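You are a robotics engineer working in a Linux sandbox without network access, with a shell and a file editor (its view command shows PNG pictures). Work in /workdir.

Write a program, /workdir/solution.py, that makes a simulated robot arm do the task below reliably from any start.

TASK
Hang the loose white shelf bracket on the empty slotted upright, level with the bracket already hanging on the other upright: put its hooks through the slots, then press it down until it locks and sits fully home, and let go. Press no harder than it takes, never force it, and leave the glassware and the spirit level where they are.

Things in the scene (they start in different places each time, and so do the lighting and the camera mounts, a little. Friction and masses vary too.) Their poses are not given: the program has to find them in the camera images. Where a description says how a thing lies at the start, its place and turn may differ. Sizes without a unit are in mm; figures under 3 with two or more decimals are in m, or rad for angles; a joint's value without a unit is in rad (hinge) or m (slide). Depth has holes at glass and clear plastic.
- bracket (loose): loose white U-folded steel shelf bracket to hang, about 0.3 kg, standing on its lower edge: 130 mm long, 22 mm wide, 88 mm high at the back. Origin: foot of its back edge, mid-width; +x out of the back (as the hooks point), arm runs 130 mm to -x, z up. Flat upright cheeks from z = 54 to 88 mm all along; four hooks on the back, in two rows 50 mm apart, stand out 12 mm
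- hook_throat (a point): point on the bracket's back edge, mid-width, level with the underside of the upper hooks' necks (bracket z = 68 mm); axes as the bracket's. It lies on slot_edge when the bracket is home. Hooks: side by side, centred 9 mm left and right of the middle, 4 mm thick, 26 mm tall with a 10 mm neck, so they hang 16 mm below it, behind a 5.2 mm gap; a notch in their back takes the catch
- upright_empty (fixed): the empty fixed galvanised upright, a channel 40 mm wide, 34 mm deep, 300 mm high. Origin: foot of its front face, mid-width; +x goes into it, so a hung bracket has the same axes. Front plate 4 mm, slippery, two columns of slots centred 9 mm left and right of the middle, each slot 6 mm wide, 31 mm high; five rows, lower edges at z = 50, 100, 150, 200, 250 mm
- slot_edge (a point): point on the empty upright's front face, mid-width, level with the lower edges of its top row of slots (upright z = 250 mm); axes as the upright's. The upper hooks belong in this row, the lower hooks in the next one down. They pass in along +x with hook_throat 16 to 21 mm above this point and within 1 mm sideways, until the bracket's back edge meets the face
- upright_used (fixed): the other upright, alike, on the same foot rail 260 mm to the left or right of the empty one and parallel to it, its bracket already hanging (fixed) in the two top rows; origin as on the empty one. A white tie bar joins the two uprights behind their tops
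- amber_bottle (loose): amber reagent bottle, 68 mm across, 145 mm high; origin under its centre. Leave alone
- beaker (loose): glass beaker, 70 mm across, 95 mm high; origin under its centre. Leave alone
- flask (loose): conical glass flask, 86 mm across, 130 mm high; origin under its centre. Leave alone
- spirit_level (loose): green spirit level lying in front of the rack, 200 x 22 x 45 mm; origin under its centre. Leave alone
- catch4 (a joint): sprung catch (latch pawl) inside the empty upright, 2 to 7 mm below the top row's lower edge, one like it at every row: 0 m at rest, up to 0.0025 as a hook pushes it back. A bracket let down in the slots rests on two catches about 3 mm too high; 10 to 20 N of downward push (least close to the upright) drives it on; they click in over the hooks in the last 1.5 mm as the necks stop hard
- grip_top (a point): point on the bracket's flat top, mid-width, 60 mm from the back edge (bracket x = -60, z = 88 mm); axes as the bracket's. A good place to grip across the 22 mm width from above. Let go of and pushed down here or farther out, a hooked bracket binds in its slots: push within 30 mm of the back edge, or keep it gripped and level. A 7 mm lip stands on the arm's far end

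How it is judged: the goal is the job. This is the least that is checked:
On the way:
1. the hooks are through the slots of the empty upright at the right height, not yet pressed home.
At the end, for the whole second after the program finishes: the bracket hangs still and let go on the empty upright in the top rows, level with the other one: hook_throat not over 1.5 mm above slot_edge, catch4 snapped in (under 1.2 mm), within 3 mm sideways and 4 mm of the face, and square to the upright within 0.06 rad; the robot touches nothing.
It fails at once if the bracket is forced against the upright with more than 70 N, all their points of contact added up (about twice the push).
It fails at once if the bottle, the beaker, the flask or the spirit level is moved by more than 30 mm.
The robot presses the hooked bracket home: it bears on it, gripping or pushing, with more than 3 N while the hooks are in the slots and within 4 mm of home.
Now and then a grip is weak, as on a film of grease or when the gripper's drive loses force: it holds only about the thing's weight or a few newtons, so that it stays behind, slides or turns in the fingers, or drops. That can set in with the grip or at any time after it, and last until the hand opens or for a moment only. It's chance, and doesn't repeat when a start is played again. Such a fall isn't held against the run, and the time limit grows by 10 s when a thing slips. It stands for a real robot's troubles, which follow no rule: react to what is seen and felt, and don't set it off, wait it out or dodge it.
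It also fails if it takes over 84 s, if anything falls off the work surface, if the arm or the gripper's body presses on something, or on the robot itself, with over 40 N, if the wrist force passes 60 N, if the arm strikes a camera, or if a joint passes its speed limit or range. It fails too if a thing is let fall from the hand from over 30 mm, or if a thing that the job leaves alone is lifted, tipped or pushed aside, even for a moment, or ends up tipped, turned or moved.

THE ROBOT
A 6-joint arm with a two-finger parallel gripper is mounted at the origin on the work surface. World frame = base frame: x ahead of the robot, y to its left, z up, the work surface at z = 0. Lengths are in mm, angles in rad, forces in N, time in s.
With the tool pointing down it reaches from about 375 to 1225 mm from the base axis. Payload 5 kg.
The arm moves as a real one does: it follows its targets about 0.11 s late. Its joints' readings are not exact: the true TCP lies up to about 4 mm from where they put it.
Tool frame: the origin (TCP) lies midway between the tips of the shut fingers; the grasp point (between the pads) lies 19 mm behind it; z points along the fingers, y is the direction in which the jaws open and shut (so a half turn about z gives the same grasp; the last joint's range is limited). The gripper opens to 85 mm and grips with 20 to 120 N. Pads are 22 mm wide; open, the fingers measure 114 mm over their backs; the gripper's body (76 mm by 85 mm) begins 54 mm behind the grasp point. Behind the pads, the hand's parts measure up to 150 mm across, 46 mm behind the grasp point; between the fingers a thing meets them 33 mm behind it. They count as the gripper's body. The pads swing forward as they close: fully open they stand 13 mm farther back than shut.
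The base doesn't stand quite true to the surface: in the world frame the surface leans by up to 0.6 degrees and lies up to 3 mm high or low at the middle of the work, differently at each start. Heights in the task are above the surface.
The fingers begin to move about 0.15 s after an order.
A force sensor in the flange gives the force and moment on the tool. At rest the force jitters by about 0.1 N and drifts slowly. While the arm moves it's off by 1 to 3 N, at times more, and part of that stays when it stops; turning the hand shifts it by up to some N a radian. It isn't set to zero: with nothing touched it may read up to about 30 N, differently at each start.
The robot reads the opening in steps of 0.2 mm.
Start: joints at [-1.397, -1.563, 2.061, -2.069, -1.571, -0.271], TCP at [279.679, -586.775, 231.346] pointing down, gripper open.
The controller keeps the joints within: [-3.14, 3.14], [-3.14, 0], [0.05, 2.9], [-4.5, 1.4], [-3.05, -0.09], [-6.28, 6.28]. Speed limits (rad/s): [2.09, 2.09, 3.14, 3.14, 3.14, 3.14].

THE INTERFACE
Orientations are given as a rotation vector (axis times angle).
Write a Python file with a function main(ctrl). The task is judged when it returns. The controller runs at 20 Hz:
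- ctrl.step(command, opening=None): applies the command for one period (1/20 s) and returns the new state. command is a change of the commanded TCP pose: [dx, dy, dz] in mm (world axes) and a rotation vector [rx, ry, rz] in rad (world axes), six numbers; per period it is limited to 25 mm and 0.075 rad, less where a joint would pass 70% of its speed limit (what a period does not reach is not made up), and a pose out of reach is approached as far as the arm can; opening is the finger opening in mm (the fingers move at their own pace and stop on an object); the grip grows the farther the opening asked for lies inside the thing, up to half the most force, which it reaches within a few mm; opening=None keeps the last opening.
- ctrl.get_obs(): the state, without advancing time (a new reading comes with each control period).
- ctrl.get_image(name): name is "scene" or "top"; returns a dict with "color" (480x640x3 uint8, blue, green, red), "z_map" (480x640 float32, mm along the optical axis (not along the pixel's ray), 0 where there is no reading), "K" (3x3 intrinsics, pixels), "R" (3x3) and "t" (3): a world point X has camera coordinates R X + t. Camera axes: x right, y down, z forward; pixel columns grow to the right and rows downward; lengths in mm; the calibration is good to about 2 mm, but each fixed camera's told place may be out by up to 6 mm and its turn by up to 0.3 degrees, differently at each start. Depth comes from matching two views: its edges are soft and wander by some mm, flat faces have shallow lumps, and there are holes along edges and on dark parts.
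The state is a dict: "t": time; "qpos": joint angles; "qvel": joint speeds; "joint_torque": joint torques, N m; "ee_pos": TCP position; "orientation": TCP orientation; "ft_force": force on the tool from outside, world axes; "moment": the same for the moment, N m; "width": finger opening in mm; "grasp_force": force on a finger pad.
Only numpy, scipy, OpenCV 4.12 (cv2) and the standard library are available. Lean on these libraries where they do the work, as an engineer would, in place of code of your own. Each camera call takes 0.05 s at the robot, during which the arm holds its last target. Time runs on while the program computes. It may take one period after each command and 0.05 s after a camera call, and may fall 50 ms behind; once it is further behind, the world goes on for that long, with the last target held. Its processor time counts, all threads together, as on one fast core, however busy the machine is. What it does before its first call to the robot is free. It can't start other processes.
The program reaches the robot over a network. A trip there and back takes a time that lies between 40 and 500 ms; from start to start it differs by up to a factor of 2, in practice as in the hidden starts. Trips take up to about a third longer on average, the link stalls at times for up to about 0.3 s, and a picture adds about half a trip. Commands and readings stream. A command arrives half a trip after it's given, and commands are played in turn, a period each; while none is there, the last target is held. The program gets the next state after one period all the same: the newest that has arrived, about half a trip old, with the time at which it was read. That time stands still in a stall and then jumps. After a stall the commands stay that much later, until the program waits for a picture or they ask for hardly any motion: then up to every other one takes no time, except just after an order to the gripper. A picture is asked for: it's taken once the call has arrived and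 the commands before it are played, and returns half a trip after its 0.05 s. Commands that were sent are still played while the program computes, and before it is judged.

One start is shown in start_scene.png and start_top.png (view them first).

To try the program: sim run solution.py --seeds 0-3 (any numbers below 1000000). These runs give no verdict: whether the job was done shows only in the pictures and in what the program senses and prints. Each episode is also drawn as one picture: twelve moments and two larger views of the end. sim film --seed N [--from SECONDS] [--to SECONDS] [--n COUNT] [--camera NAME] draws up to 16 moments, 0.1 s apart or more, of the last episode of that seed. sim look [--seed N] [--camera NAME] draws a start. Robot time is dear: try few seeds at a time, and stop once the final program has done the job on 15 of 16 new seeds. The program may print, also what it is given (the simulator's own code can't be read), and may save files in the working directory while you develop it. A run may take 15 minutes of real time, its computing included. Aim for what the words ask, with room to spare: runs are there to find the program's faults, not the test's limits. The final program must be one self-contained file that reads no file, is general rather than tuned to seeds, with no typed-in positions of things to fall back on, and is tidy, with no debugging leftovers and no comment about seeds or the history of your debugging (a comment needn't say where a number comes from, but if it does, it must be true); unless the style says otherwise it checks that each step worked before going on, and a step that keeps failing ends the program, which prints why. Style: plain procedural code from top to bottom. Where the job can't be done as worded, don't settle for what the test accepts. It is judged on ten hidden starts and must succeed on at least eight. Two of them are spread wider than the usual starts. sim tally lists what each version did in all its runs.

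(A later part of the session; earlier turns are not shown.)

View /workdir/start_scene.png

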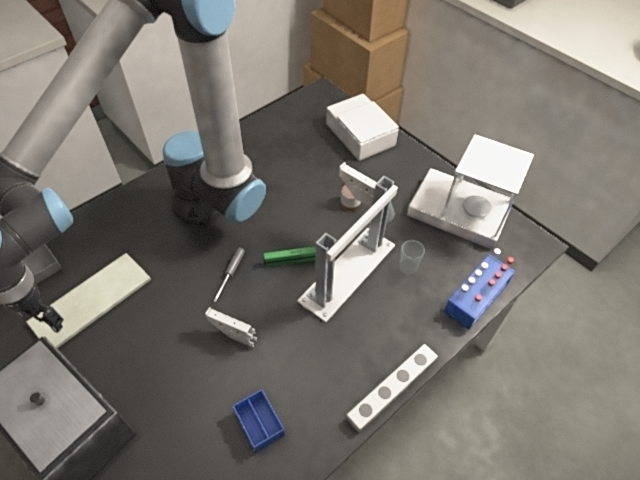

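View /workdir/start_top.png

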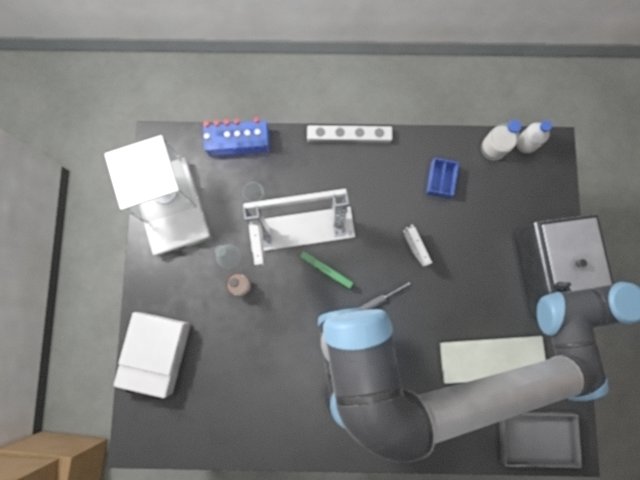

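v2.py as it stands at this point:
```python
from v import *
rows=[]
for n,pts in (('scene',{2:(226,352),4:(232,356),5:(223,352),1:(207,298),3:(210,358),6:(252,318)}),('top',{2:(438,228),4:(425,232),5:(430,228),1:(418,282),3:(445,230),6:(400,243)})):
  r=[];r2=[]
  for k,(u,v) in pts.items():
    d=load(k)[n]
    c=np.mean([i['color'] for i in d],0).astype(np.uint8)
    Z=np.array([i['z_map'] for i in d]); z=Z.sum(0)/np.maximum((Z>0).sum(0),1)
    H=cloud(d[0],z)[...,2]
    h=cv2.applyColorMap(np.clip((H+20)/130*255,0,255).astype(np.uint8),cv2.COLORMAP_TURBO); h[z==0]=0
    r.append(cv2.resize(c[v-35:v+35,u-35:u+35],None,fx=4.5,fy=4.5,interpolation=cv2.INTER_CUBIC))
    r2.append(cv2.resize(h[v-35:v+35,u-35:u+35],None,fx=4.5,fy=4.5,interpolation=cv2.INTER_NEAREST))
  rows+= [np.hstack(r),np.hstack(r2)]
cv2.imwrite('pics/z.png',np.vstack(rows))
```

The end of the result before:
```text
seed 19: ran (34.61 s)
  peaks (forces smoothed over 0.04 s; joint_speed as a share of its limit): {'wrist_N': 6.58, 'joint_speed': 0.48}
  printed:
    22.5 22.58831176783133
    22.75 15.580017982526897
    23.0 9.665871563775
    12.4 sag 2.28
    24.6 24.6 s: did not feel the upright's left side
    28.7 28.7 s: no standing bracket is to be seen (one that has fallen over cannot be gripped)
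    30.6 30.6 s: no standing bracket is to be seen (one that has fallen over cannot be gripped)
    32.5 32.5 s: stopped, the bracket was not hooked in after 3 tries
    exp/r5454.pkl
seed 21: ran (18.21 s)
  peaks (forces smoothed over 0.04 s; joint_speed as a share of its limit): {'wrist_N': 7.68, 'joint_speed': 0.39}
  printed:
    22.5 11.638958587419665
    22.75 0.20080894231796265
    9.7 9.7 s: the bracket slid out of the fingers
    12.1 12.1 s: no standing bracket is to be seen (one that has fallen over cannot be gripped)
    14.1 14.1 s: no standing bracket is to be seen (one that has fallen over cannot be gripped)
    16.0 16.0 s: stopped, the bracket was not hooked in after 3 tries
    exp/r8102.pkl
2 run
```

```bash
cd /workdir; sed -i '/^ *print("/d' solution.py; cat solution.py; awk 'length>110' solution.py
```

```text
"""Hang the loose shelf bracket on the empty upright and press it home.

The cameras place the rack and the bracket to within some mm. The held bracket then
feels for the upright's top, face and sides, which places the slots closely enough to
hook it in. The hand lets go and pushes it home with the shut fingertips.

Lengths are in mm, forces in N, angles in rad. A frame is (origin, Rotation).
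"""
import cv2
import numpy as np
from scipy.optimize import least_squares
from scipy.spatial.transform import Rotation

DT = 0.05
X, Y, Z = np.eye(3)
TOOL_DOWN = Rotation.from_rotvec(np.pi * X)
CAMERAS = ("top", "scene")
WORK_MIDDLE = np.array([550.0, 0.0])
TRIES = 3

# The bracket, in its own frame.
LENGTH, WIDTH, HEIGHT = 130.0, 22.0, 88.0
THROAT_Z, HOOK_OUT = 68.0, 12.0
SIDE_OUTLINE = [(0, 0), (-70, 0), (-LENGTH, 54), (-LENGTH, HEIGHT), (0, HEIGHT),
                (HOOK_OUT, 78), (HOOK_OUT, 2)]
GRIP = np.array([-57.0, 0.0, 49.0])       # where the TCP holds it
TCP_FROM_THROAT = GRIP - THROAT_Z * Z

# The rack.
SPACING, UPRIGHT_WIDTH = 260.0, 40.0
SLOT_HEIGHT = 262.0                       # slot_edge over the surface, foot rail included
UPRIGHT_TOP = 50.0                        # this and the next three: over slot_edge
HOME_TOP = HEIGHT - THROAT_Z              # top of a bracket that is home
ENTRY_Z = 18.5                            # hook_throat while the hooks pass in
STANDING_Z = UPRIGHT_TOP + THROAT_Z       # hook_throat of a bracket stood on the upright

# The hand.
OPEN = 52.0
FIRM_GRIP = 35.0
TRAVEL_Z = 350.0                          # TCP height at which the empty hand clears the rack
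SENSOR_LEVER = 0.24                       # m from the force sensor down to a contact
PUSH_X = -21.0                            # where the fingertips push, from the upright's face
PUSH_LIMIT = 22.0
BUMP_FORCE = 25.0
CARRY_CLEARANCE = 45.0                    # of the carried bracket over the rack's top
CARRY_Z = SLOT_HEIGHT + UPRIGHT_TOP + CARRY_CLEARANCE + GRIP[2]

arm = {}                                  # ctrl, commanded pos and rot, newest obs, fresh


# ---------------------------------------------------------------- frames

def turn(yaw):
    return Rotation.from_rotvec(yaw * Z)


def to_world(frame, point):
    return frame[0] + frame[1].apply(point)


def to_local(frame, point):
    return frame[1].inv().apply(point - frame[0])


def shifted(frame, offset):
    return to_world(frame, offset), frame[1]


def flat_frame(pose):
    """The frame at (x, y, yaw) on a level surface."""
    return np.array([pose[0], pose[1], 0.0]), turn(pose[2])


def surface_frame(pose, slope):
    """The frame at (x, y, yaw) on the leaning surface."""
    origin = np.r_[pose[:2], slope @ (pose[:2] - WORK_MIDDLE)]
    return origin, Rotation.from_rotvec([slope[1], -slope[0], 0.0]) * turn(pose[2])


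def mean_pose(poses):
    poses = np.array(poses)
    return np.r_[poses[:, :2].mean(0), np.angle(np.exp(1j * poses[:, 2]).sum())]


# ---------------------------------------------------------------- seeing

def take_view(name, frames=3):
    """A camera's points as (x, y, height over the surface), and the surface's slope."""
    shots = [arm["ctrl"].get_image(name) for _ in range(frames)]
    depths = np.array([shot["z_map"] for shot in shots])
    depth = depths.sum(0) / np.maximum((depths > 0).sum(0), 1)
    depth[depth == 0] = np.nan
    K, R, t = (np.array(shots[0][key], float) for key in "KRt")
    eye = -R.T @ t
    v, u = np.indices(depth.shape)
    rays = np.dstack([(u - K[0, 2]) / K[0, 0] * depth, (v - K[1, 2]) / K[1, 1] * depth, depth]) @ R

    sample = (eye + rays[::4, ::4]).reshape(-1, 3)
    sample = sample[(np.abs(sample - np.r_[WORK_MIDDLE, 0]) < [350, 550, 40]).all(1)]
    design = np.c_[sample[:, :2] - WORK_MIDDLE, np.ones(len(sample))]
    plane = np.array([0, 0, np.median(sample[:, 2])])
    for tolerance in (15, 8, 5, 5):
        flat = np.abs(design @ plane - sample[:, 2]) < tolerance
        plane = np.linalg.lstsq(design[flat], sample[flat, 2], rcond=None)[0]

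    # Depth is off by a scale: stretch it until the surface lies at zero.
    points = eye + rays * (eye[2] / (eye[2] - plane[2]))
    points[..., 2] -= (points[..., :2] - WORK_MIDDLE) @ plane[:2]
    return {"points": points, "slope": plane[:2], "K": K, "R": R, "t": t}


def points_between(view, low, high):
    """The points in a band of heights over the work area."""
    height = view["points"][..., 2]
    points = view["points"][(height > low) & (height < high)]
    reach = np.hypot(points[:, 0], points[:, 1])
    return points[(points[:, 0] > 50) & (reach > 250) & (reach < 1100)]


def clusters(points, least, cell=4.0):
    """Groups of at least so many points that hang together seen from above."""
    if len(points) < least:
        return []
    cells = ((points[:, :2] - points[:, :2].min(0)) / cell).astype(int)
    grid = np.zeros(cells.max(0) + 1, np.uint8)
    grid[tuple(cells.T)] = 1
    labels = cv2.connectedComponents(cv2.dilate(grid, np.ones((2, 2), np.uint8)))[1][tuple(cells.T)]
    return [points[labels == i] for i in np.flatnonzero(np.bincount(labels) >= least)]


def strip_fit(points):
    """Pose (x, y, yaw) of the middle of a long thin patch, its length and its width."""
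    axis = np.linalg.eigh(np.cov(points[:, :2].T))[1][:, 1]
    yaw = np.arctan2(axis[1], axis[0])
    low, high = np.percentile(turn(-yaw).apply(points), [1.5, 98.5], axis=0)
    return np.r_[turn(yaw).apply((low + high) / 2)[:2], yaw], *(high - low)[:2]


def box_distance(points, boxes):
    """Signed distance to the nearest of the boxes (x0, x1, y0, y1, z0, z1)."""
    low, high = boxes[:, 0::2], boxes[:, 1::2]
    out = np.abs(points[:, None] - (low + high) / 2) - (high - low) / 2
    return (np.linalg.norm(np.maximum(out, 0), axis=2) + np.minimum(out.max(2), 0)).min(1)


def rack_boxes(used_side):
    """Uprights, tie bar and hung bracket, seen from midway between the front faces."""
    hung = used_side * SPACING / 2
    return np.array([(0, 34, -150, -110, 12, 312), (0, 34, 110, 150, 12, 312),
                     (34, 46, -150, 150, 285, 305), (-LENGTH, 0, hung - 11, hung + 11, 230, 282)])


def find_rack(view):
    """Pose (x, y, yaw) of the empty upright, or None."""
    upper = points_between(view, 170, 330)
    for group in clusters(upper[upper[:, 2] > 290], 100):
        bar, length, width = strip_fit(group)
        if not 250 < length < 340:
            continue
        near = upper[np.linalg.norm(upper[:, :2] - bar[:2], axis=1) < 230]
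        guesses = []
        for yaw in (bar[2] - np.pi / 2, bar[2] + np.pi / 2):
            pose = np.r_[bar[:2] - 20 * turn(yaw).apply(X)[:2], yaw]
            local = to_local(flat_frame(pose), near)
            for side in (-1, 1):
                on_arm = np.abs(local - [-85, side * SPACING / 2, 275]) < [45, 30, 15]
                guesses.append((on_arm.all(1).sum(), side, pose))
        count, side, pose = max(guesses, key=lambda guess: guess[0])
        boxes = rack_boxes(side)
        fit = least_squares(lambda p: box_distance(to_local(flat_frame(p), near[::2]), boxes),
                            pose, loss="cauchy", f_scale=3, x_scale=[1, 1, 0.01], xtol=1e-5)
        if count > 40 and np.median(np.abs(fit.fun)) < 5:
            return np.r_[to_world(flat_frame(fit.x), -side * SPACING / 2 * Y)[:2], fit.x[2]]
    return None


def outline_mask(view, pose):
    """The pixels that the cheeks and top of a bracket standing at the pose would cover."""
    half = WIDTH / 2
    parts = [[(x, side * y, z) for x, z in SIDE_OUTLINE for y in (half - 3, half)] for side in (-1, 1)]
    parts.append([(x, y, HEIGHT) for x in (-LENGTH, 0) for y in (-half, half)])
    mask = np.zeros(view["points"].shape[:2], np.uint8)
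    for corners in parts:
        pixels = cv2.projectPoints(to_world(flat_frame(pose), corners), cv2.Rodrigues(view["R"])[0],
                                   view["t"], view["K"], None)[0]
        cv2.fillConvexPoly(mask, cv2.convexHull(np.round(pixels * 16).astype(np.int32)), 1, shift=4)
    return mask > 0


def bracket_pose(middle, yaw):
    return np.r_[middle[:2] + LENGTH / 2 * turn(yaw).apply(X)[:2], yaw]


def find_bracket(views):
    """Pose (x, y, yaw) of the bracket standing on the surface, or None."""
    sightings = []
    for view in views:
        band = points_between(view, HEIGHT - 12, HEIGHT + 30)
        for group in clusters(band, 80):
            middle, length, width = strip_fit(group)
            low, high = np.percentile(group[:, 2], [50, 90])
            if 105 < length < 145 and 10 < width < 34 and low > HEIGHT - 7 and high < HEIGHT + 8:
                sightings.append((abs(length - LENGTH) + abs(width - WIDTH), middle, view))
    if not sightings:
        return None
    best = min(sightings, key=lambda sighting: sighting[0])[1]
    sightings = [s for s in sightings if np.linalg.norm(s[1][:2] - best[:2]) < 35]

    # The hooks are at the end where the outline reaches down to the surface.
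    poses, vote = [], 0.0
    for _, middle, view in sightings:
        yaw = best[2] + (middle[2] - best[2] + np.pi / 2) % np.pi - np.pi / 2
        ways = [bracket_pose(middle, yaw), bracket_pose(middle, yaw + np.pi)]
        this, other = (outline_mask(view, way) for way in ways)
        raised = np.nan_to_num(np.clip(view["points"][..., 2] / 10 - 1, -1, 3))
        vote += raised[this & ~other].sum() - raised[other & ~this].sum()
        poses.append(ways)
    return mean_pose([ways[0 if vote > 0 else 1] for ways in poses])


def hangs_on(views, upright):
    """Whether a bracket hangs in the top rows of the upright at this pose."""
    for view in views:
        local = to_local(flat_frame(upright), points_between(view, 250, 310))
        on_arm = np.abs(local - [-70, 0, SLOT_HEIGHT + HOME_TOP]) < [45, 22, 9]
        if on_arm.all(1).sum() > 80:
            return True
    return False


def held_sag(slope):
    """How far the held bracket's hook end lies below where it was gripped (None: not seen)."""
    settle()
    points = points_between(take_view("scene", 2), 0, 700)
    points[:, 2] += (points[:, :2] - WORK_MIDDLE) @ slope
    local = to_local((arm["pos"], arm["rot"] * TOOL_DOWN), points) + GRIP
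    end = local[(np.abs(local - [-18, 0, 60]) < [11, 22, 60]).all(1)]
    return HEIGHT - np.percentile(end[:, 2], 92) if len(end) > 15 else None


# ---------------------------------------------------------------- moving and feeling

def step(shift=(0, 0, 0), spin=(0, 0, 0), opening=None):
    obs = arm["ctrl"].step([*shift, *spin], opening)
    arm.update(pos=arm["pos"] + shift, rot=Rotation.from_rotvec(spin) * arm["rot"],
               fresh=obs["t"] > arm["obs"]["t"], obs=obs)
    return obs


def move(pos, rot=None, speed=320.0, opening=None):
    """Send the TCP along a straight line, with a smooth start and stop."""
    shift = pos - arm["pos"]
    spin = np.zeros(3) if rot is None else (rot * arm["rot"].inv()).as_rotvec()
    distance = np.linalg.norm(shift)
    direction = shift / max(distance, 1.0)
    duration = max(1.5 * distance / speed, 1.5 * np.linalg.norm(spin), np.sqrt(distance / 220), DT)
    phase = np.linspace(0, 1, int(np.ceil(duration / DT)) + 1)
    for share in np.diff(phase ** 2 * (3 - 2 * phase)):
        obs = step(shift * share, spin * share, opening)
        if (arm["free_force"] - obs["ft_force"]) @ direction > BUMP_FORCE:
            step(obs["ee_pos"] - 3 * direction - arm["pos"])
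            hold(0.5)
            raise RuntimeError("the hand bumped into something")


def hold(seconds, opening=None):
    for _ in range(round(seconds / DT)):
        step(opening=opening)


def settle():
    """Wait until the arm stands at its target, and make up for motion that was cut short."""
    target, rot = arm["pos"], arm["rot"]
    for _ in range(TRIES):
        hold(0.2)
        still = 0
        while still < 10:
            before = arm["obs"]["ee_pos"]
            pos = step()["ee_pos"]
            if arm["fresh"]:
                still = still + 1 if np.linalg.norm(pos - before) < 0.25 else 0
                if still and np.linalg.norm(pos - target) < (0.8 if still < 5 else 2.0):
                    return
        arm.update(pos=np.array(pos), rot=Rotation.from_rotvec(arm["obs"]["orientation"]))
        move(target, rot, speed=100.0)
    raise RuntimeError("the arm does not reach its target")


def set_fingers(opening):
    """Order an opening and wait until the fingers have stopped."""
    hold(0.4, opening)
    still = 0
    while still < 3:
        before = arm["obs"]["width"]
        width = step()["width"]
        if arm["fresh"]:
            still = still + 1 if abs(width - before) < 0.5 else 0


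def resistance(direction):
    """Force against motion in a direction. Sideways the moment gives it with less noise."""
    if abs(direction @ Z) > 0.5:
        return -arm["obs"]["ft_force"] @ direction
    return -np.cross(Z, arm["obs"]["moment"]) @ direction / SENSOR_LEVER


def creep(direction, speed):
    """One slow step, skipped while the readings are stale or lag too far behind."""
    lead = (arm["pos"] - arm["obs"]["ee_pos"]) @ direction
    step(direction * speed * DT * (arm["fresh"] and lead < 2.4))


def touch(frame, axis, reach, speed=5.0):
    """Creep along an axis of the frame until something resists, then back off at once.

    Returns the TCP's place in the frame at the contact, or None if there was none.
    """
    settle()
    direction = frame[1].apply(axis)
    threshold = 3.0 if axis[2] else 1.5
    start = arm["pos"]
    readings = [resistance(direction)] * 4
    for _ in range(round((2 * reach / speed + 2) / DT)):
        creep(direction, speed)
        pos = arm["obs"]["ee_pos"]
        if arm["fresh"]:
            readings.append(resistance(direction))
            if readings[-1] - np.median(readings[-16:-3]) > threshold:
                step(direction * ((pos - arm["pos"]) @ direction - 1.0))
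                return to_local(frame, pos)
        if (pos - start) @ direction > reach:
            break
    return None


def report(news):
    print(f"{arm['obs']['t']:.1f} s: {news}")


def require(condition, complaint):
    if not condition:
        raise RuntimeError(complaint)


def holding():
    return abs(arm["obs"]["width"] - WIDTH) < 4 and arm["obs"]["grasp_force"] > 0.5


def go(frame, *points, tilt=0.0, **options):
    """Move the TCP through points given in a frame, the tool square to it or tilted about y."""
    for point in points:
        move(to_world(frame, point), frame[1] * Rotation.from_rotvec(tilt * Y) * TOOL_DOWN, **options)


def find(frame, axis, reach, what, speed=5.0):
    """The coordinate along the axis at which the TCP stands when it feels the named thing."""
    contact = touch(frame, axis, reach, speed)
    require(contact is not None, f"did not feel {what}")
    return contact @ np.abs(axis)


def rise(height):
    move(np.r_[arm["pos"][:2], max(height, arm["pos"][2])])


# ---------------------------------------------------------------- the steps of the job

def look(lookout):
    """Take the arm out of the way and view the scene with both cameras."""
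    rise(TRAVEL_Z)
    move(*lookout, speed=500.0, opening=OPEN)
    settle()
    return [take_view(name) for name in CAMERAS]


def let_go():
    set_fingers(OPEN)
    require(arm["obs"]["width"] > OPEN - 5, "the fingers did not open")


def set_down(bracket, slope):
    """Stand the held bracket back where it was picked up, and let it settle between the fingers."""
    if to_local(bracket, arm["pos"])[2] > HEIGHT:
        rise(CARRY_Z)
        go(bracket, GRIP + (CARRY_Z - GRIP[2]) * Z, speed=420.0)
        sag = held_sag(slope)
        go(bracket, GRIP + (48 if sag is None else 8 + abs(sag)) * Z)
    if holding():
        touch(bracket, -Z, to_local(bracket, arm["pos"])[2] - GRIP[2] + 2, speed=8.0)
    set_fingers(WIDTH + 6)


def pick(bracket, slope):
    """Grip the standing bracket from above and lift it clear of the rack's top."""
    go(bracket, GRIP + (TRAVEL_Z - GRIP[2]) * Z, GRIP + 60 * Z, speed=500.0)
    settle()
    for _ in range(TRIES):
        go(bracket, GRIP, speed=120.0)
        settle()
        set_fingers(0.0)
        require(holding(), "the fingers did not close on the bracket")
        go(bracket, GRIP + 20 * Z, speed=60.0)
        sag = held_sag(slope)
        require(holding(), "the bracket slid out of the fingers")
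        if arm["obs"]["grasp_force"] > FIRM_GRIP and (sag is None or abs(sag) < 5):
            rise(CARRY_Z)
            return
        report("the bracket slipped as it was lifted; gripping it again")
        set_down(bracket, slope)
    raise RuntimeError("the bracket keeps slipping")


def feel_slots(home, side_doubt, slope):
    """How far the TCP's place with the held bracket home lies from the home frame's origin."""
    over = 38.0
    require(holding(), "the bracket slid out of the fingers")
    go(home, (over, 0, STANDING_Z + CARRY_CLEARANCE), speed=420.0)
    sag = held_sag(slope)
    require(holding(), "the bracket slid out of the fingers")
    require(sag is not None and abs(sag) < 10, "the bracket has moved in the fingers")

    go(home, (over, 0, STANDING_Z + 6 + max(sag, 0)))
    z = find(home, -Z, 22, "the upright's top", speed=6.0) - STANDING_Z

    # Held this low, the hooks meet the plate between two rows of slots.
    clear = -HOOK_OUT - 12
    go(home, (over, 0, z + STANDING_Z + 8), (clear - 6, 0, z + STANDING_Z + 8), (clear, 0, z + 6))
    require(holding(), "the bracket slid out of the fingers")
    x = find(home, X, 26, "the upright's face") + HOOK_OUT

    home = shifted(home, (x, 0, z))
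    clear, beside = -HOOK_OUT - 4, (UPRIGHT_WIDTH + WIDTH) / 2
    wide = beside + side_doubt
    go(home, (clear, 0, 6), (clear, wide, ENTRY_Z), (-3, wide, ENTRY_Z))
    left = find(home, -Y, 2 * side_doubt + 2, "the upright's left side", speed=7.0)
    wide = left - 2 * beside - 3
    go(home, (clear, left + 3, ENTRY_Z), (clear, wide, ENTRY_Z), (-3, wide, ENTRY_Z))
    right = find(home, Y, 6, "the upright's right side")
    go(home, (clear, right - 3, ENTRY_Z))
    require(abs(left - right - 2 * beside) < 2, "the upright's sides were not felt where they belong")
    return np.array([x, (left + right) / 2, z])


def swing(tilt):
    """The TCP's shift that keeps the middle of the bracket's back in place as the tool tilts."""
    pivot = HEIGHT / 2 * Z - GRIP
    return pivot - Rotation.from_rotvec(tilt * Y).apply(pivot)


def square_up(home, spot, tilt):
    """Lay the back of a bracket that has turned in the fingers flat on the upright's face.

    Leant one way its top corner meets the face, the other way its foot; the difference in
    depth gives the turn. Returns the new contact (None if none was felt) and tilt.
    """
    lean, depths = 0.06, []
    for way in (lean, -lean):
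        go(home, spot + swing(way) - (HEIGHT / 2 * lean + 1.5) * X, tilt=tilt + way)
        contact = touch(home, X, 10)
        if contact is None:
            return None, tilt
        depths.append((contact - swing(way))[0])
    change = (depths[0] - depths[1]) / HEIGHT
    go(home, np.r_[np.mean(depths), spot[1:]] + swing(change), tilt=tilt + change)
    return touch(home, X, 8), tilt + change


def hook_in(home):
    """Pass the hooks through the slots and let them down until they rest on the catches."""
    clear = -HOOK_OUT - 3
    for height in (ENTRY_Z, ENTRY_Z - 3.5, ENTRY_Z + 3.5):
        require(holding(), "the bracket slid out of the fingers")
        go(home, np.r_[clear, to_local(home, arm["pos"])[1:]], (clear, 0, height))
        contact = touch(home, X, HOOK_OUT + 8)
        if contact is None or contact[0] > -HOOK_OUT / 2:
            break
    else:
        go(home, (clear - 3, 0, height))
        raise RuntimeError("the hooks did not find the slots")

    tilt = 0.0
    for attempt in range(TRIES):
        if contact is None:
            break
        go(home, contact * (1, 0, 1) - 0.5 * X, tilt=tilt)
        rest = touch(home, -Z, ENTRY_Z + 3, speed=6.0)
        if rest is not None and contact[2] - rest[2] > 10:
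            return
        if rest is None or contact[2] - rest[2] > 6 or attempt == TRIES - 1:
            break
        free = max(rest[2] + 2.2, contact[2] - 1)
        contact, tilt = square_up(home, np.array([contact[0], 0, free]), tilt)
    # In doubt, draw it back gently: hooks that are behind the plate hold it.
    require(touch(home, -X, HOOK_OUT + 5, speed=6.0) is not None, "the hooks did not catch in the slots")


def hang():
    """Get the bracket hooked in and let go of it; returns the frame of slot_edge."""
    lookout = np.r_[arm["pos"][:2], TRAVEL_Z], arm["rot"]
    upright, felt = None, None
    for attempt in range(TRIES + 1):
        views = look(lookout)
        if upright is None:
            sightings = [pose for pose in map(find_rack, views) if pose is not None]
            if sightings:
                upright = mean_pose(sightings)
                slope = np.mean([view["slope"] for view in views], axis=0)
                edge = shifted(surface_frame(upright, slope), SLOT_HEIGHT * Z)
        elif hangs_on(views, upright):
            return edge
        if attempt == TRIES:
            break
        pose = find_bracket(views)
        if upright is None or pose is None:
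            report("the rack is not to be seen" if upright is None else
                   "no standing bracket is to be seen (one that has fallen over cannot be gripped)")
            lookout = turn(-0.15).apply(lookout[0]), lookout[1]
            continue

        bracket, home = surface_frame(pose, slope), shifted(edge, TCP_FROM_THROAT)
        try:
            pick(bracket, slope)
            felt = feel_slots(home, 12 if felt is None else 5, slope)
            edge = shifted(edge, felt[1] * Y)
            hook_in(shifted(home, felt))
            let_go()
            # The depth felt depends as much on the grip as on the upright's place.
            return shifted(edge, felt[0] / 2 * X)
        except RuntimeError as trouble:
            report(trouble)
            if holding():
                set_down(bracket, slope)
            let_go()
    raise RuntimeError(f"the bracket was not hooked in after {TRIES} tries")


def feel_top(edge):
    """Correct the height of slot_edge by touching the upright's top with the shut fingertips."""
    rise(to_world(edge, (UPRIGHT_TOP + 11) * Z)[2])
    go(edge, (2, 0, UPRIGHT_TOP + 11), opening=0.0)
    set_fingers(0.0)
    require(arm["obs"]["width"] < 3, "the fingers did not shut")
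    z = find(edge, -Z, 20, "the upright's top with the fingertips") - UPRIGHT_TOP
    edge = shifted(edge, z * Z)
    go(edge, (2, 0, UPRIGHT_TOP + 5), (PUSH_X, 0, UPRIGHT_TOP + 5))
    return edge


def press(edge):
    """Push on the bracket until the catches click in and it stops; returns whether it is home."""
    spot, down = shifted(edge, (PUSH_X, 0, HOME_TOP)), edge[1].apply(-Z)
    height = 8.0
    go(spot, height * Z, speed=60.0)
    settle()
    zero, force, peak, clicked = resistance(down), 0.0, 0.0, False
    for _ in range(round(10 / DT)):
        creep(down, 1.0 if force > 12 else 2.0 if force > 2 or height < 4 else 4.0)
        force = resistance(down) - zero
        height = to_local(spot, arm["obs"]["ee_pos"])[2]
        peak = max(peak, force)
        clicked = clicked or force < peak - 4
        if force > PUSH_LIMIT or height < -4 or (clicked and force > 5 and height < 0.5):
            break
    step(to_world(spot, (height + 2) * Z) - arm["pos"])
    report(f"pushed with {peak:.0f} N, {'a' if clicked else 'no'} click, ending {height:+.1f} mm from home")
    return force > 5 and -2 < height < 0.5


def main(ctrl):
    obs = ctrl.get_obs()
    arm.update(ctrl=ctrl, obs=obs, fresh=True, free_force=np.array(obs["ft_force"]),
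               pos=np.array(obs["ee_pos"]), rot=Rotation.from_rotvec(obs["orientation"]))
    try:
        edge = hang()
        for _ in range(TRIES):
            edge = feel_top(edge)
            is_home = press(edge)
            if is_home:
                break
        rise(TRAVEL_Z)
        settle()
        require(is_home, "the bracket does not go home")
        report("done, the bracket is home")
    except RuntimeError as trouble:
        report(f"stopped, {trouble}")
```

```bash
cd /workdir; python3 - <<'E'
s=open('solution.py').read()
s=s.replace('require(holding(), "the bracket slid out of the fingers")','require_held()')
s=s.replace('''def go(frame''','''def require_held():
    require(holding(), "the bracket slid out of the fingers")


def go(frame''')
s=s.replace('''arm = {}                                  # ctrl, commanded pos and rot, newest obs, fresh
''','''# The controller, the commanded pos and rot, the newest obs and whether it is fresh,
# and the force read with nothing touched.
arm = {}
''')
s=s.replace('''    """How far the TCP's place with the held bracket home lies from the home frame's origin."""
''','''    """Touch the upright's top, face and sides with the held bracket.

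    home is where the TCP is expected to be with the bracket home; returns the correction to it.
    """
''')
open('solution.py','w').write(s)
E
sim run solution.py --seeds 100-107
```

```text
seed 100: ran (44.31 s)
  peaks (forces smoothed over 0.04 s; joint_speed as a share of its limit): {'wrist_N': 10.52, 'joint_speed': 0.43}
  printed:
    41.9 s: pushed with 10 N, a click, ending -0.4 mm from home
    42.9 s: done, the bracket is home
seed 101: ran (42.82 s)
  peaks (forces smoothed over 0.04 s; joint_speed as a share of its limit): {'wrist_N': 11.47, 'joint_speed': 0.31}
  printed:
    40.6 s: pushed with 10 N, a click, ending -0.5 mm from home
    41.5 s: done, the bracket is home
seed 102: ran (45.18 s)
  peaks (forces smoothed over 0.04 s; joint_speed as a share of its limit): {'wrist_N': 11.54, 'joint_speed': 0.55}
  printed:
    42.9 s: pushed with 10 N, a click, ending -0.4 mm from home
    43.8 s: done, the bracket is home
seed 103: ran (44.59 s)
  peaks (forces smoothed over 0.04 s; joint_speed as a share of its limit): {'wrist_N': 12.91, 'joint_speed': 0.49}
  printed:
    42.2 s: pushed with 10 N, a click, ending -0.4 mm from home
    43.2 s: done, the bracket is home
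seed 104: ran (42.38 s)
  peaks (forces smoothed over 0.04 s; joint_speed as a share of its limit): {'wrist_N': 12.07, 'joint_speed': 0.34}
  printed:
    40.1 s: pushed with 10 N, a click, ending -0.6 mm from home
    41.0 s: done, the bracket is home
seed 105: ran (43.68 s)
  peaks (forces smoothed over 0.04 s; joint_speed as a share of its limit): {'wrist_N': 11.02, 'joint_speed': 0.31}
  printed:
    41.4 s: pushed with 9 N, a click, ending -0.5 mm from home
    42.3 s: done, the bracket is home
seed 106: ran (44.92 s)
  peaks (forces smoothed over 0.04 s; joint_speed as a share of its limit): {'wrist_N': 13.13, 'joint_speed': 0.47}
  printed:
    42.7 s: pushed with 12 N, a click, ending -0.5 mm from home
    43.5 s: done, the bracket is home
seed 107: ran (42.37 s)
  peaks (forces smoothed over 0.04 s; joint_speed as a share of its limit): {'wrist_N': 10.94, 'joint_speed': 0.4}
  printed:
    40.1 s: pushed with 9 N, a click, ending -0.4 mm from home
    41.0 s: done, the bracket is home
seed 100 drawn, picture: /workdir/pics/film_68_100.png
seed 101 drawn, picture: /workdir/pics/film_68_101.png
seed 102 drawn, picture: /workdir/pics/film_68_102.png
seed 103 drawn, picture: /workdir/pics/film_68_103.png
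seed 104 drawn, picture: /workdir/pics/film_68_104.png
seed 105 drawn, picture: /workdir/pics/film_68_105.png
seed 106 drawn, picture: /workdir/pics/film_68_106.png
seed 107 drawn, picture: /workdir/pics/film_68_107.png
8 run
```

```bash
cd /workdir; sim run solution.py --seeds 108-115 | grep -v picture; python3 - <<'E'
import cv2,glob,numpy as np
T=[]
for k in range(100,116):
    a=cv2.imread(glob.glob('pics/film_*_%d.png'%k)[0])
    t=np.hstack([cv2.resize(a[0:225,0:300][60:200,100:250],(225,210)),cv2.resize(a[675:,600:][120:400,200:500],(225,210),interpolation=cv2.INTER_AREA)]); cv2.putText(t,str(k),(3,15),0,.5,(0,255,255)); T.append(t)
cv2.imwrite('pics/z.png',np.vstack([np.hstack(T[i:i+4]) for i in range(0,16,4)]))
E
```

View /workdir/pics/z.png

```text
seed 108: ran (41.03 s)
  peaks (forces smoothed over 0.04 s; joint_speed as a share of its limit): {'wrist_N': 11.75, 'joint_speed': 0.41}
  printed:
    38.8 s: pushed with 10 N, a click, ending -0.6 mm from home
    39.6 s: done, the bracket is home
seed 109: ran (42.11 s)
  peaks (forces smoothed over 0.04 s; joint_speed as a share of its limit): {'wrist_N': 13.27, 'joint_speed': 0.38}
  printed:
    39.9 s: pushed with 12 N, a click, ending -0.5 mm from home
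    40.7 s: done, the bracket is home
seed 110: ran (43.36 s)
  peaks (forces smoothed over 0.04 s; joint_speed as a share of its limit): {'wrist_N': 16.94, 'joint_speed': 0.36}
  printed:
    41.1 s: pushed with 11 N, a click, ending -0.5 mm from home
    42.0 s: done, the bracket is home
seed 111: ran (40.8 s)
  peaks (forces smoothed over 0.04 s; joint_speed as a share of its limit): {'wrist_N': 12.94, 'joint_speed': 0.33}
  printed:
    38.5 s: pushed with 11 N, a click, ending -0.5 mm from home
    39.4 s: done, the bracket is home
seed 112: ran (43.6 s)
  peaks (forces smoothed over 0.04 s; joint_speed as a share of its limit): {'wrist_N': 12.88, 'joint_speed': 0.37}
  printed:
    41.4 s: pushed with 12 N, a click, ending -0.5 mm from home
    42.2 s: done, the bracket is home
seed 113: ran (40.78 s)
  peaks (forces smoothed over 0.04 s; joint_speed as a share of its limit): {'wrist_N': 12.63, 'joint_speed': 0.29}
  printed:
    38.6 s: pushed with 11 N, a click, ending -0.4 mm from home
    39.4 s: done, the bracket is home
seed 114: ran (42.94 s)
  peaks (forces smoothed over 0.04 s; joint_speed as a share of its limit): {'wrist_N': 15.95, 'joint_speed': 0.43}
  printed:
    40.7 s: pushed with 12 N, a click, ending -0.6 mm from home
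    41.6 s: done, the bracket is home
seed 115: ran (41.19 s)
  peaks (forces smoothed over 0.04 s; joint_speed as a share of its limit): {'wrist_N': 11.91, 'joint_speed': 0.29}
  printed:
    39.0 s: pushed with 10 N, a click, ending -0.5 mm from home
    39.8 s: done, the bracket is home
8 run
```

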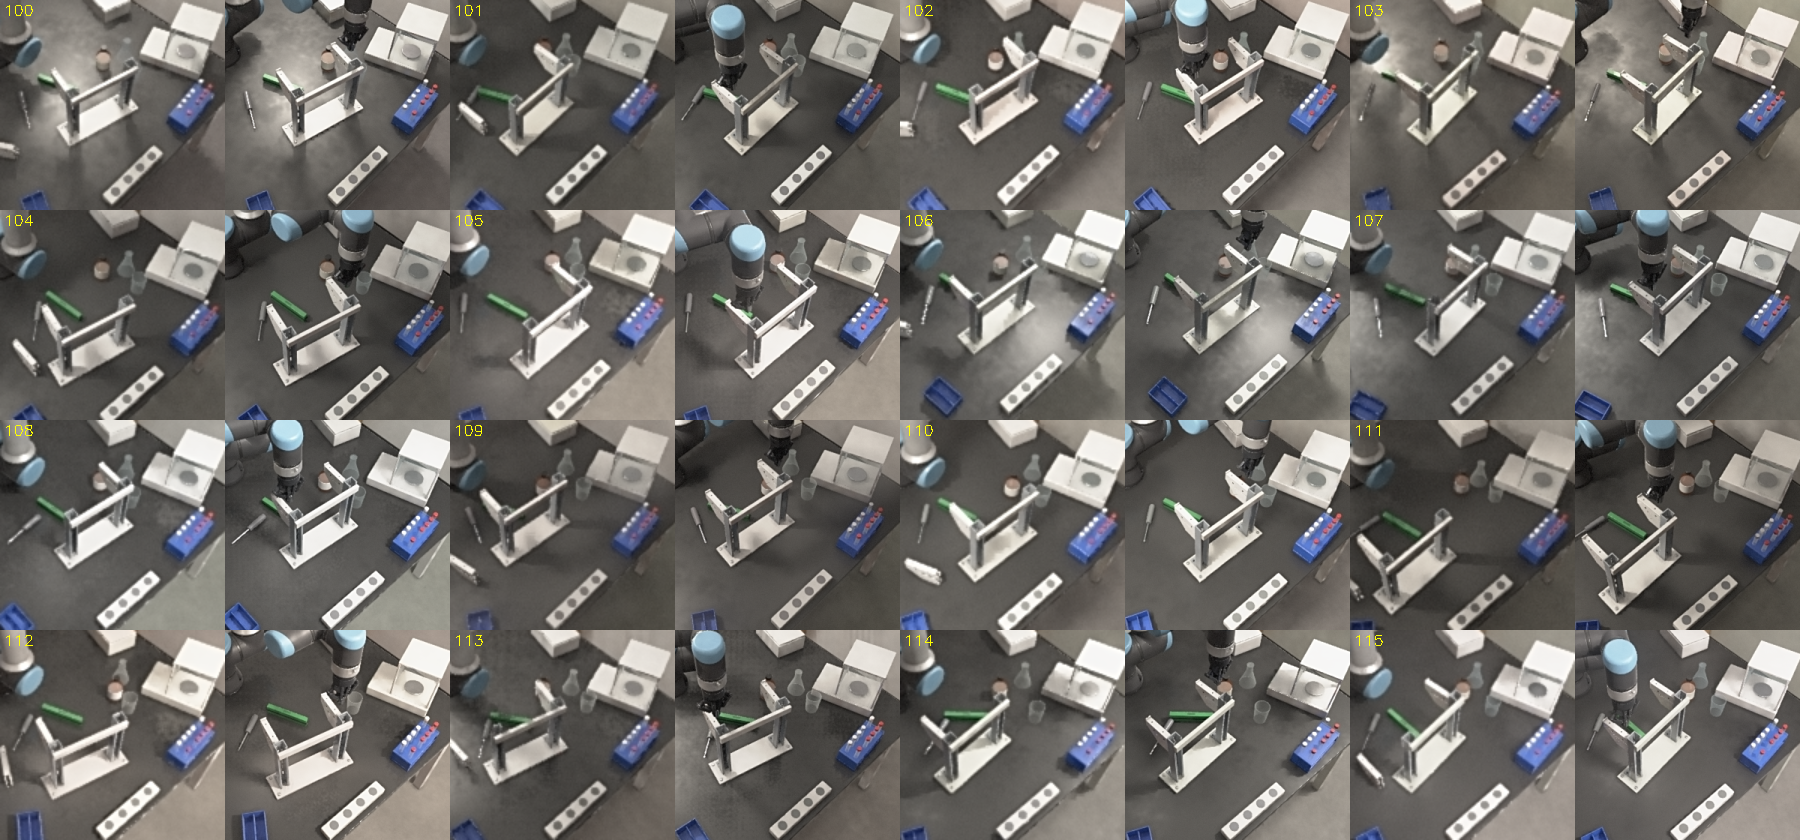

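```bash
cd /workdir; cat > injD.py <<'E'
import sys; sys.path.insert(0,'/workdir')
import solution as S
h=S.held_sag
def f(slope):
    S.held_sag=h; return h(slope)+14
S.held_sag=f
main=S.main
E
sim run injD.py --seeds 116 | grep -v picture; sim tally | tail -25; mkdir -p scratch; mv inj*.py dev*.py exp1.py grab.py lg.py p.py p2.py t*.py v*.py data exp scratch/; ls
```

```text
seed 116: ran (49.65 s)
  peaks (forces smoothed over 0.04 s; joint_speed as a share of its limit): {'wrist_N': 17.74, 'joint_speed': 0.33}
  printed:
    8.2 s: the bracket slipped as it was lifted; gripping it again
    47.4 s: pushed with 11 N, a click, ending -0.5 mm from home
    48.2 s: done, the bracket is home
1 run
versions 1-2: 10 runs
version 3, grab.py: 20 runs, on seeds 8-27; peak wrist force 0 N, highest fall 0 mm, largest shift of a thing to be left alone 0 mm
version 4, dev.py: 2 runs, on seeds 0,5; peak wrist force 20 N, highest fall 0 mm, largest shift of a thing to be left alone 0 mm
version 5, dev2.py: 4 runs, on seeds 1,3,5-6; peak wrist force 7 N, highest fall 0 mm, largest shift of a thing to be left alone 0 mm
version 6, dev.py: 17 runs, on seeds 1,3-17; peak wrist force 17 N, highest fall 0 mm, largest shift of a thing to be left alone 0 mm
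version 7, inj50.py: 1 runs, on seeds 2; peak wrist force 12 N, highest fall 0 mm, largest shift of a thing to be left alone 0 mm
version 8, inj-50.py: 1 runs, on seeds 3; peak wrist force 14 N, highest fall 0 mm, largest shift of a thing to be left alone 0 mm
version 9, injA.py: 1 runs, on seeds 18; peak wrist force 18 N, highest fall 0 mm, largest shift of a thing to be left alone 0 mm
version 10, injB.py: 1 runs, on seeds 19; peak wrist force 7 N, highest fall 141 mm, largest shift of a thing to be left alone 0 mm
version 11, injC.py: 1 runs, on seeds 20; peak wrist force 13 N, highest fall 5 mm, largest shift of a thing to be left alone 0 mm
version 12, injB.py: 2 runs, on seeds 19,21; peak wrist force 8 N, highest fall 292 mm, largest shift of a thing to be left alone 27 mm
version 13, solution.py as it stands: 16 runs, on seeds 100-115; peak wrist force 17 N, highest fall 0 mm, largest shift of a thing to be left alone 0 mm
version 14, injD.py: 1 runs, on seeds 116; peak wrist force 18 N, highest fall 0 mm, largest shift of a thing to be left alone 0 mm
pics
scratch
solution.py
start_scene.png
start_top.png
```

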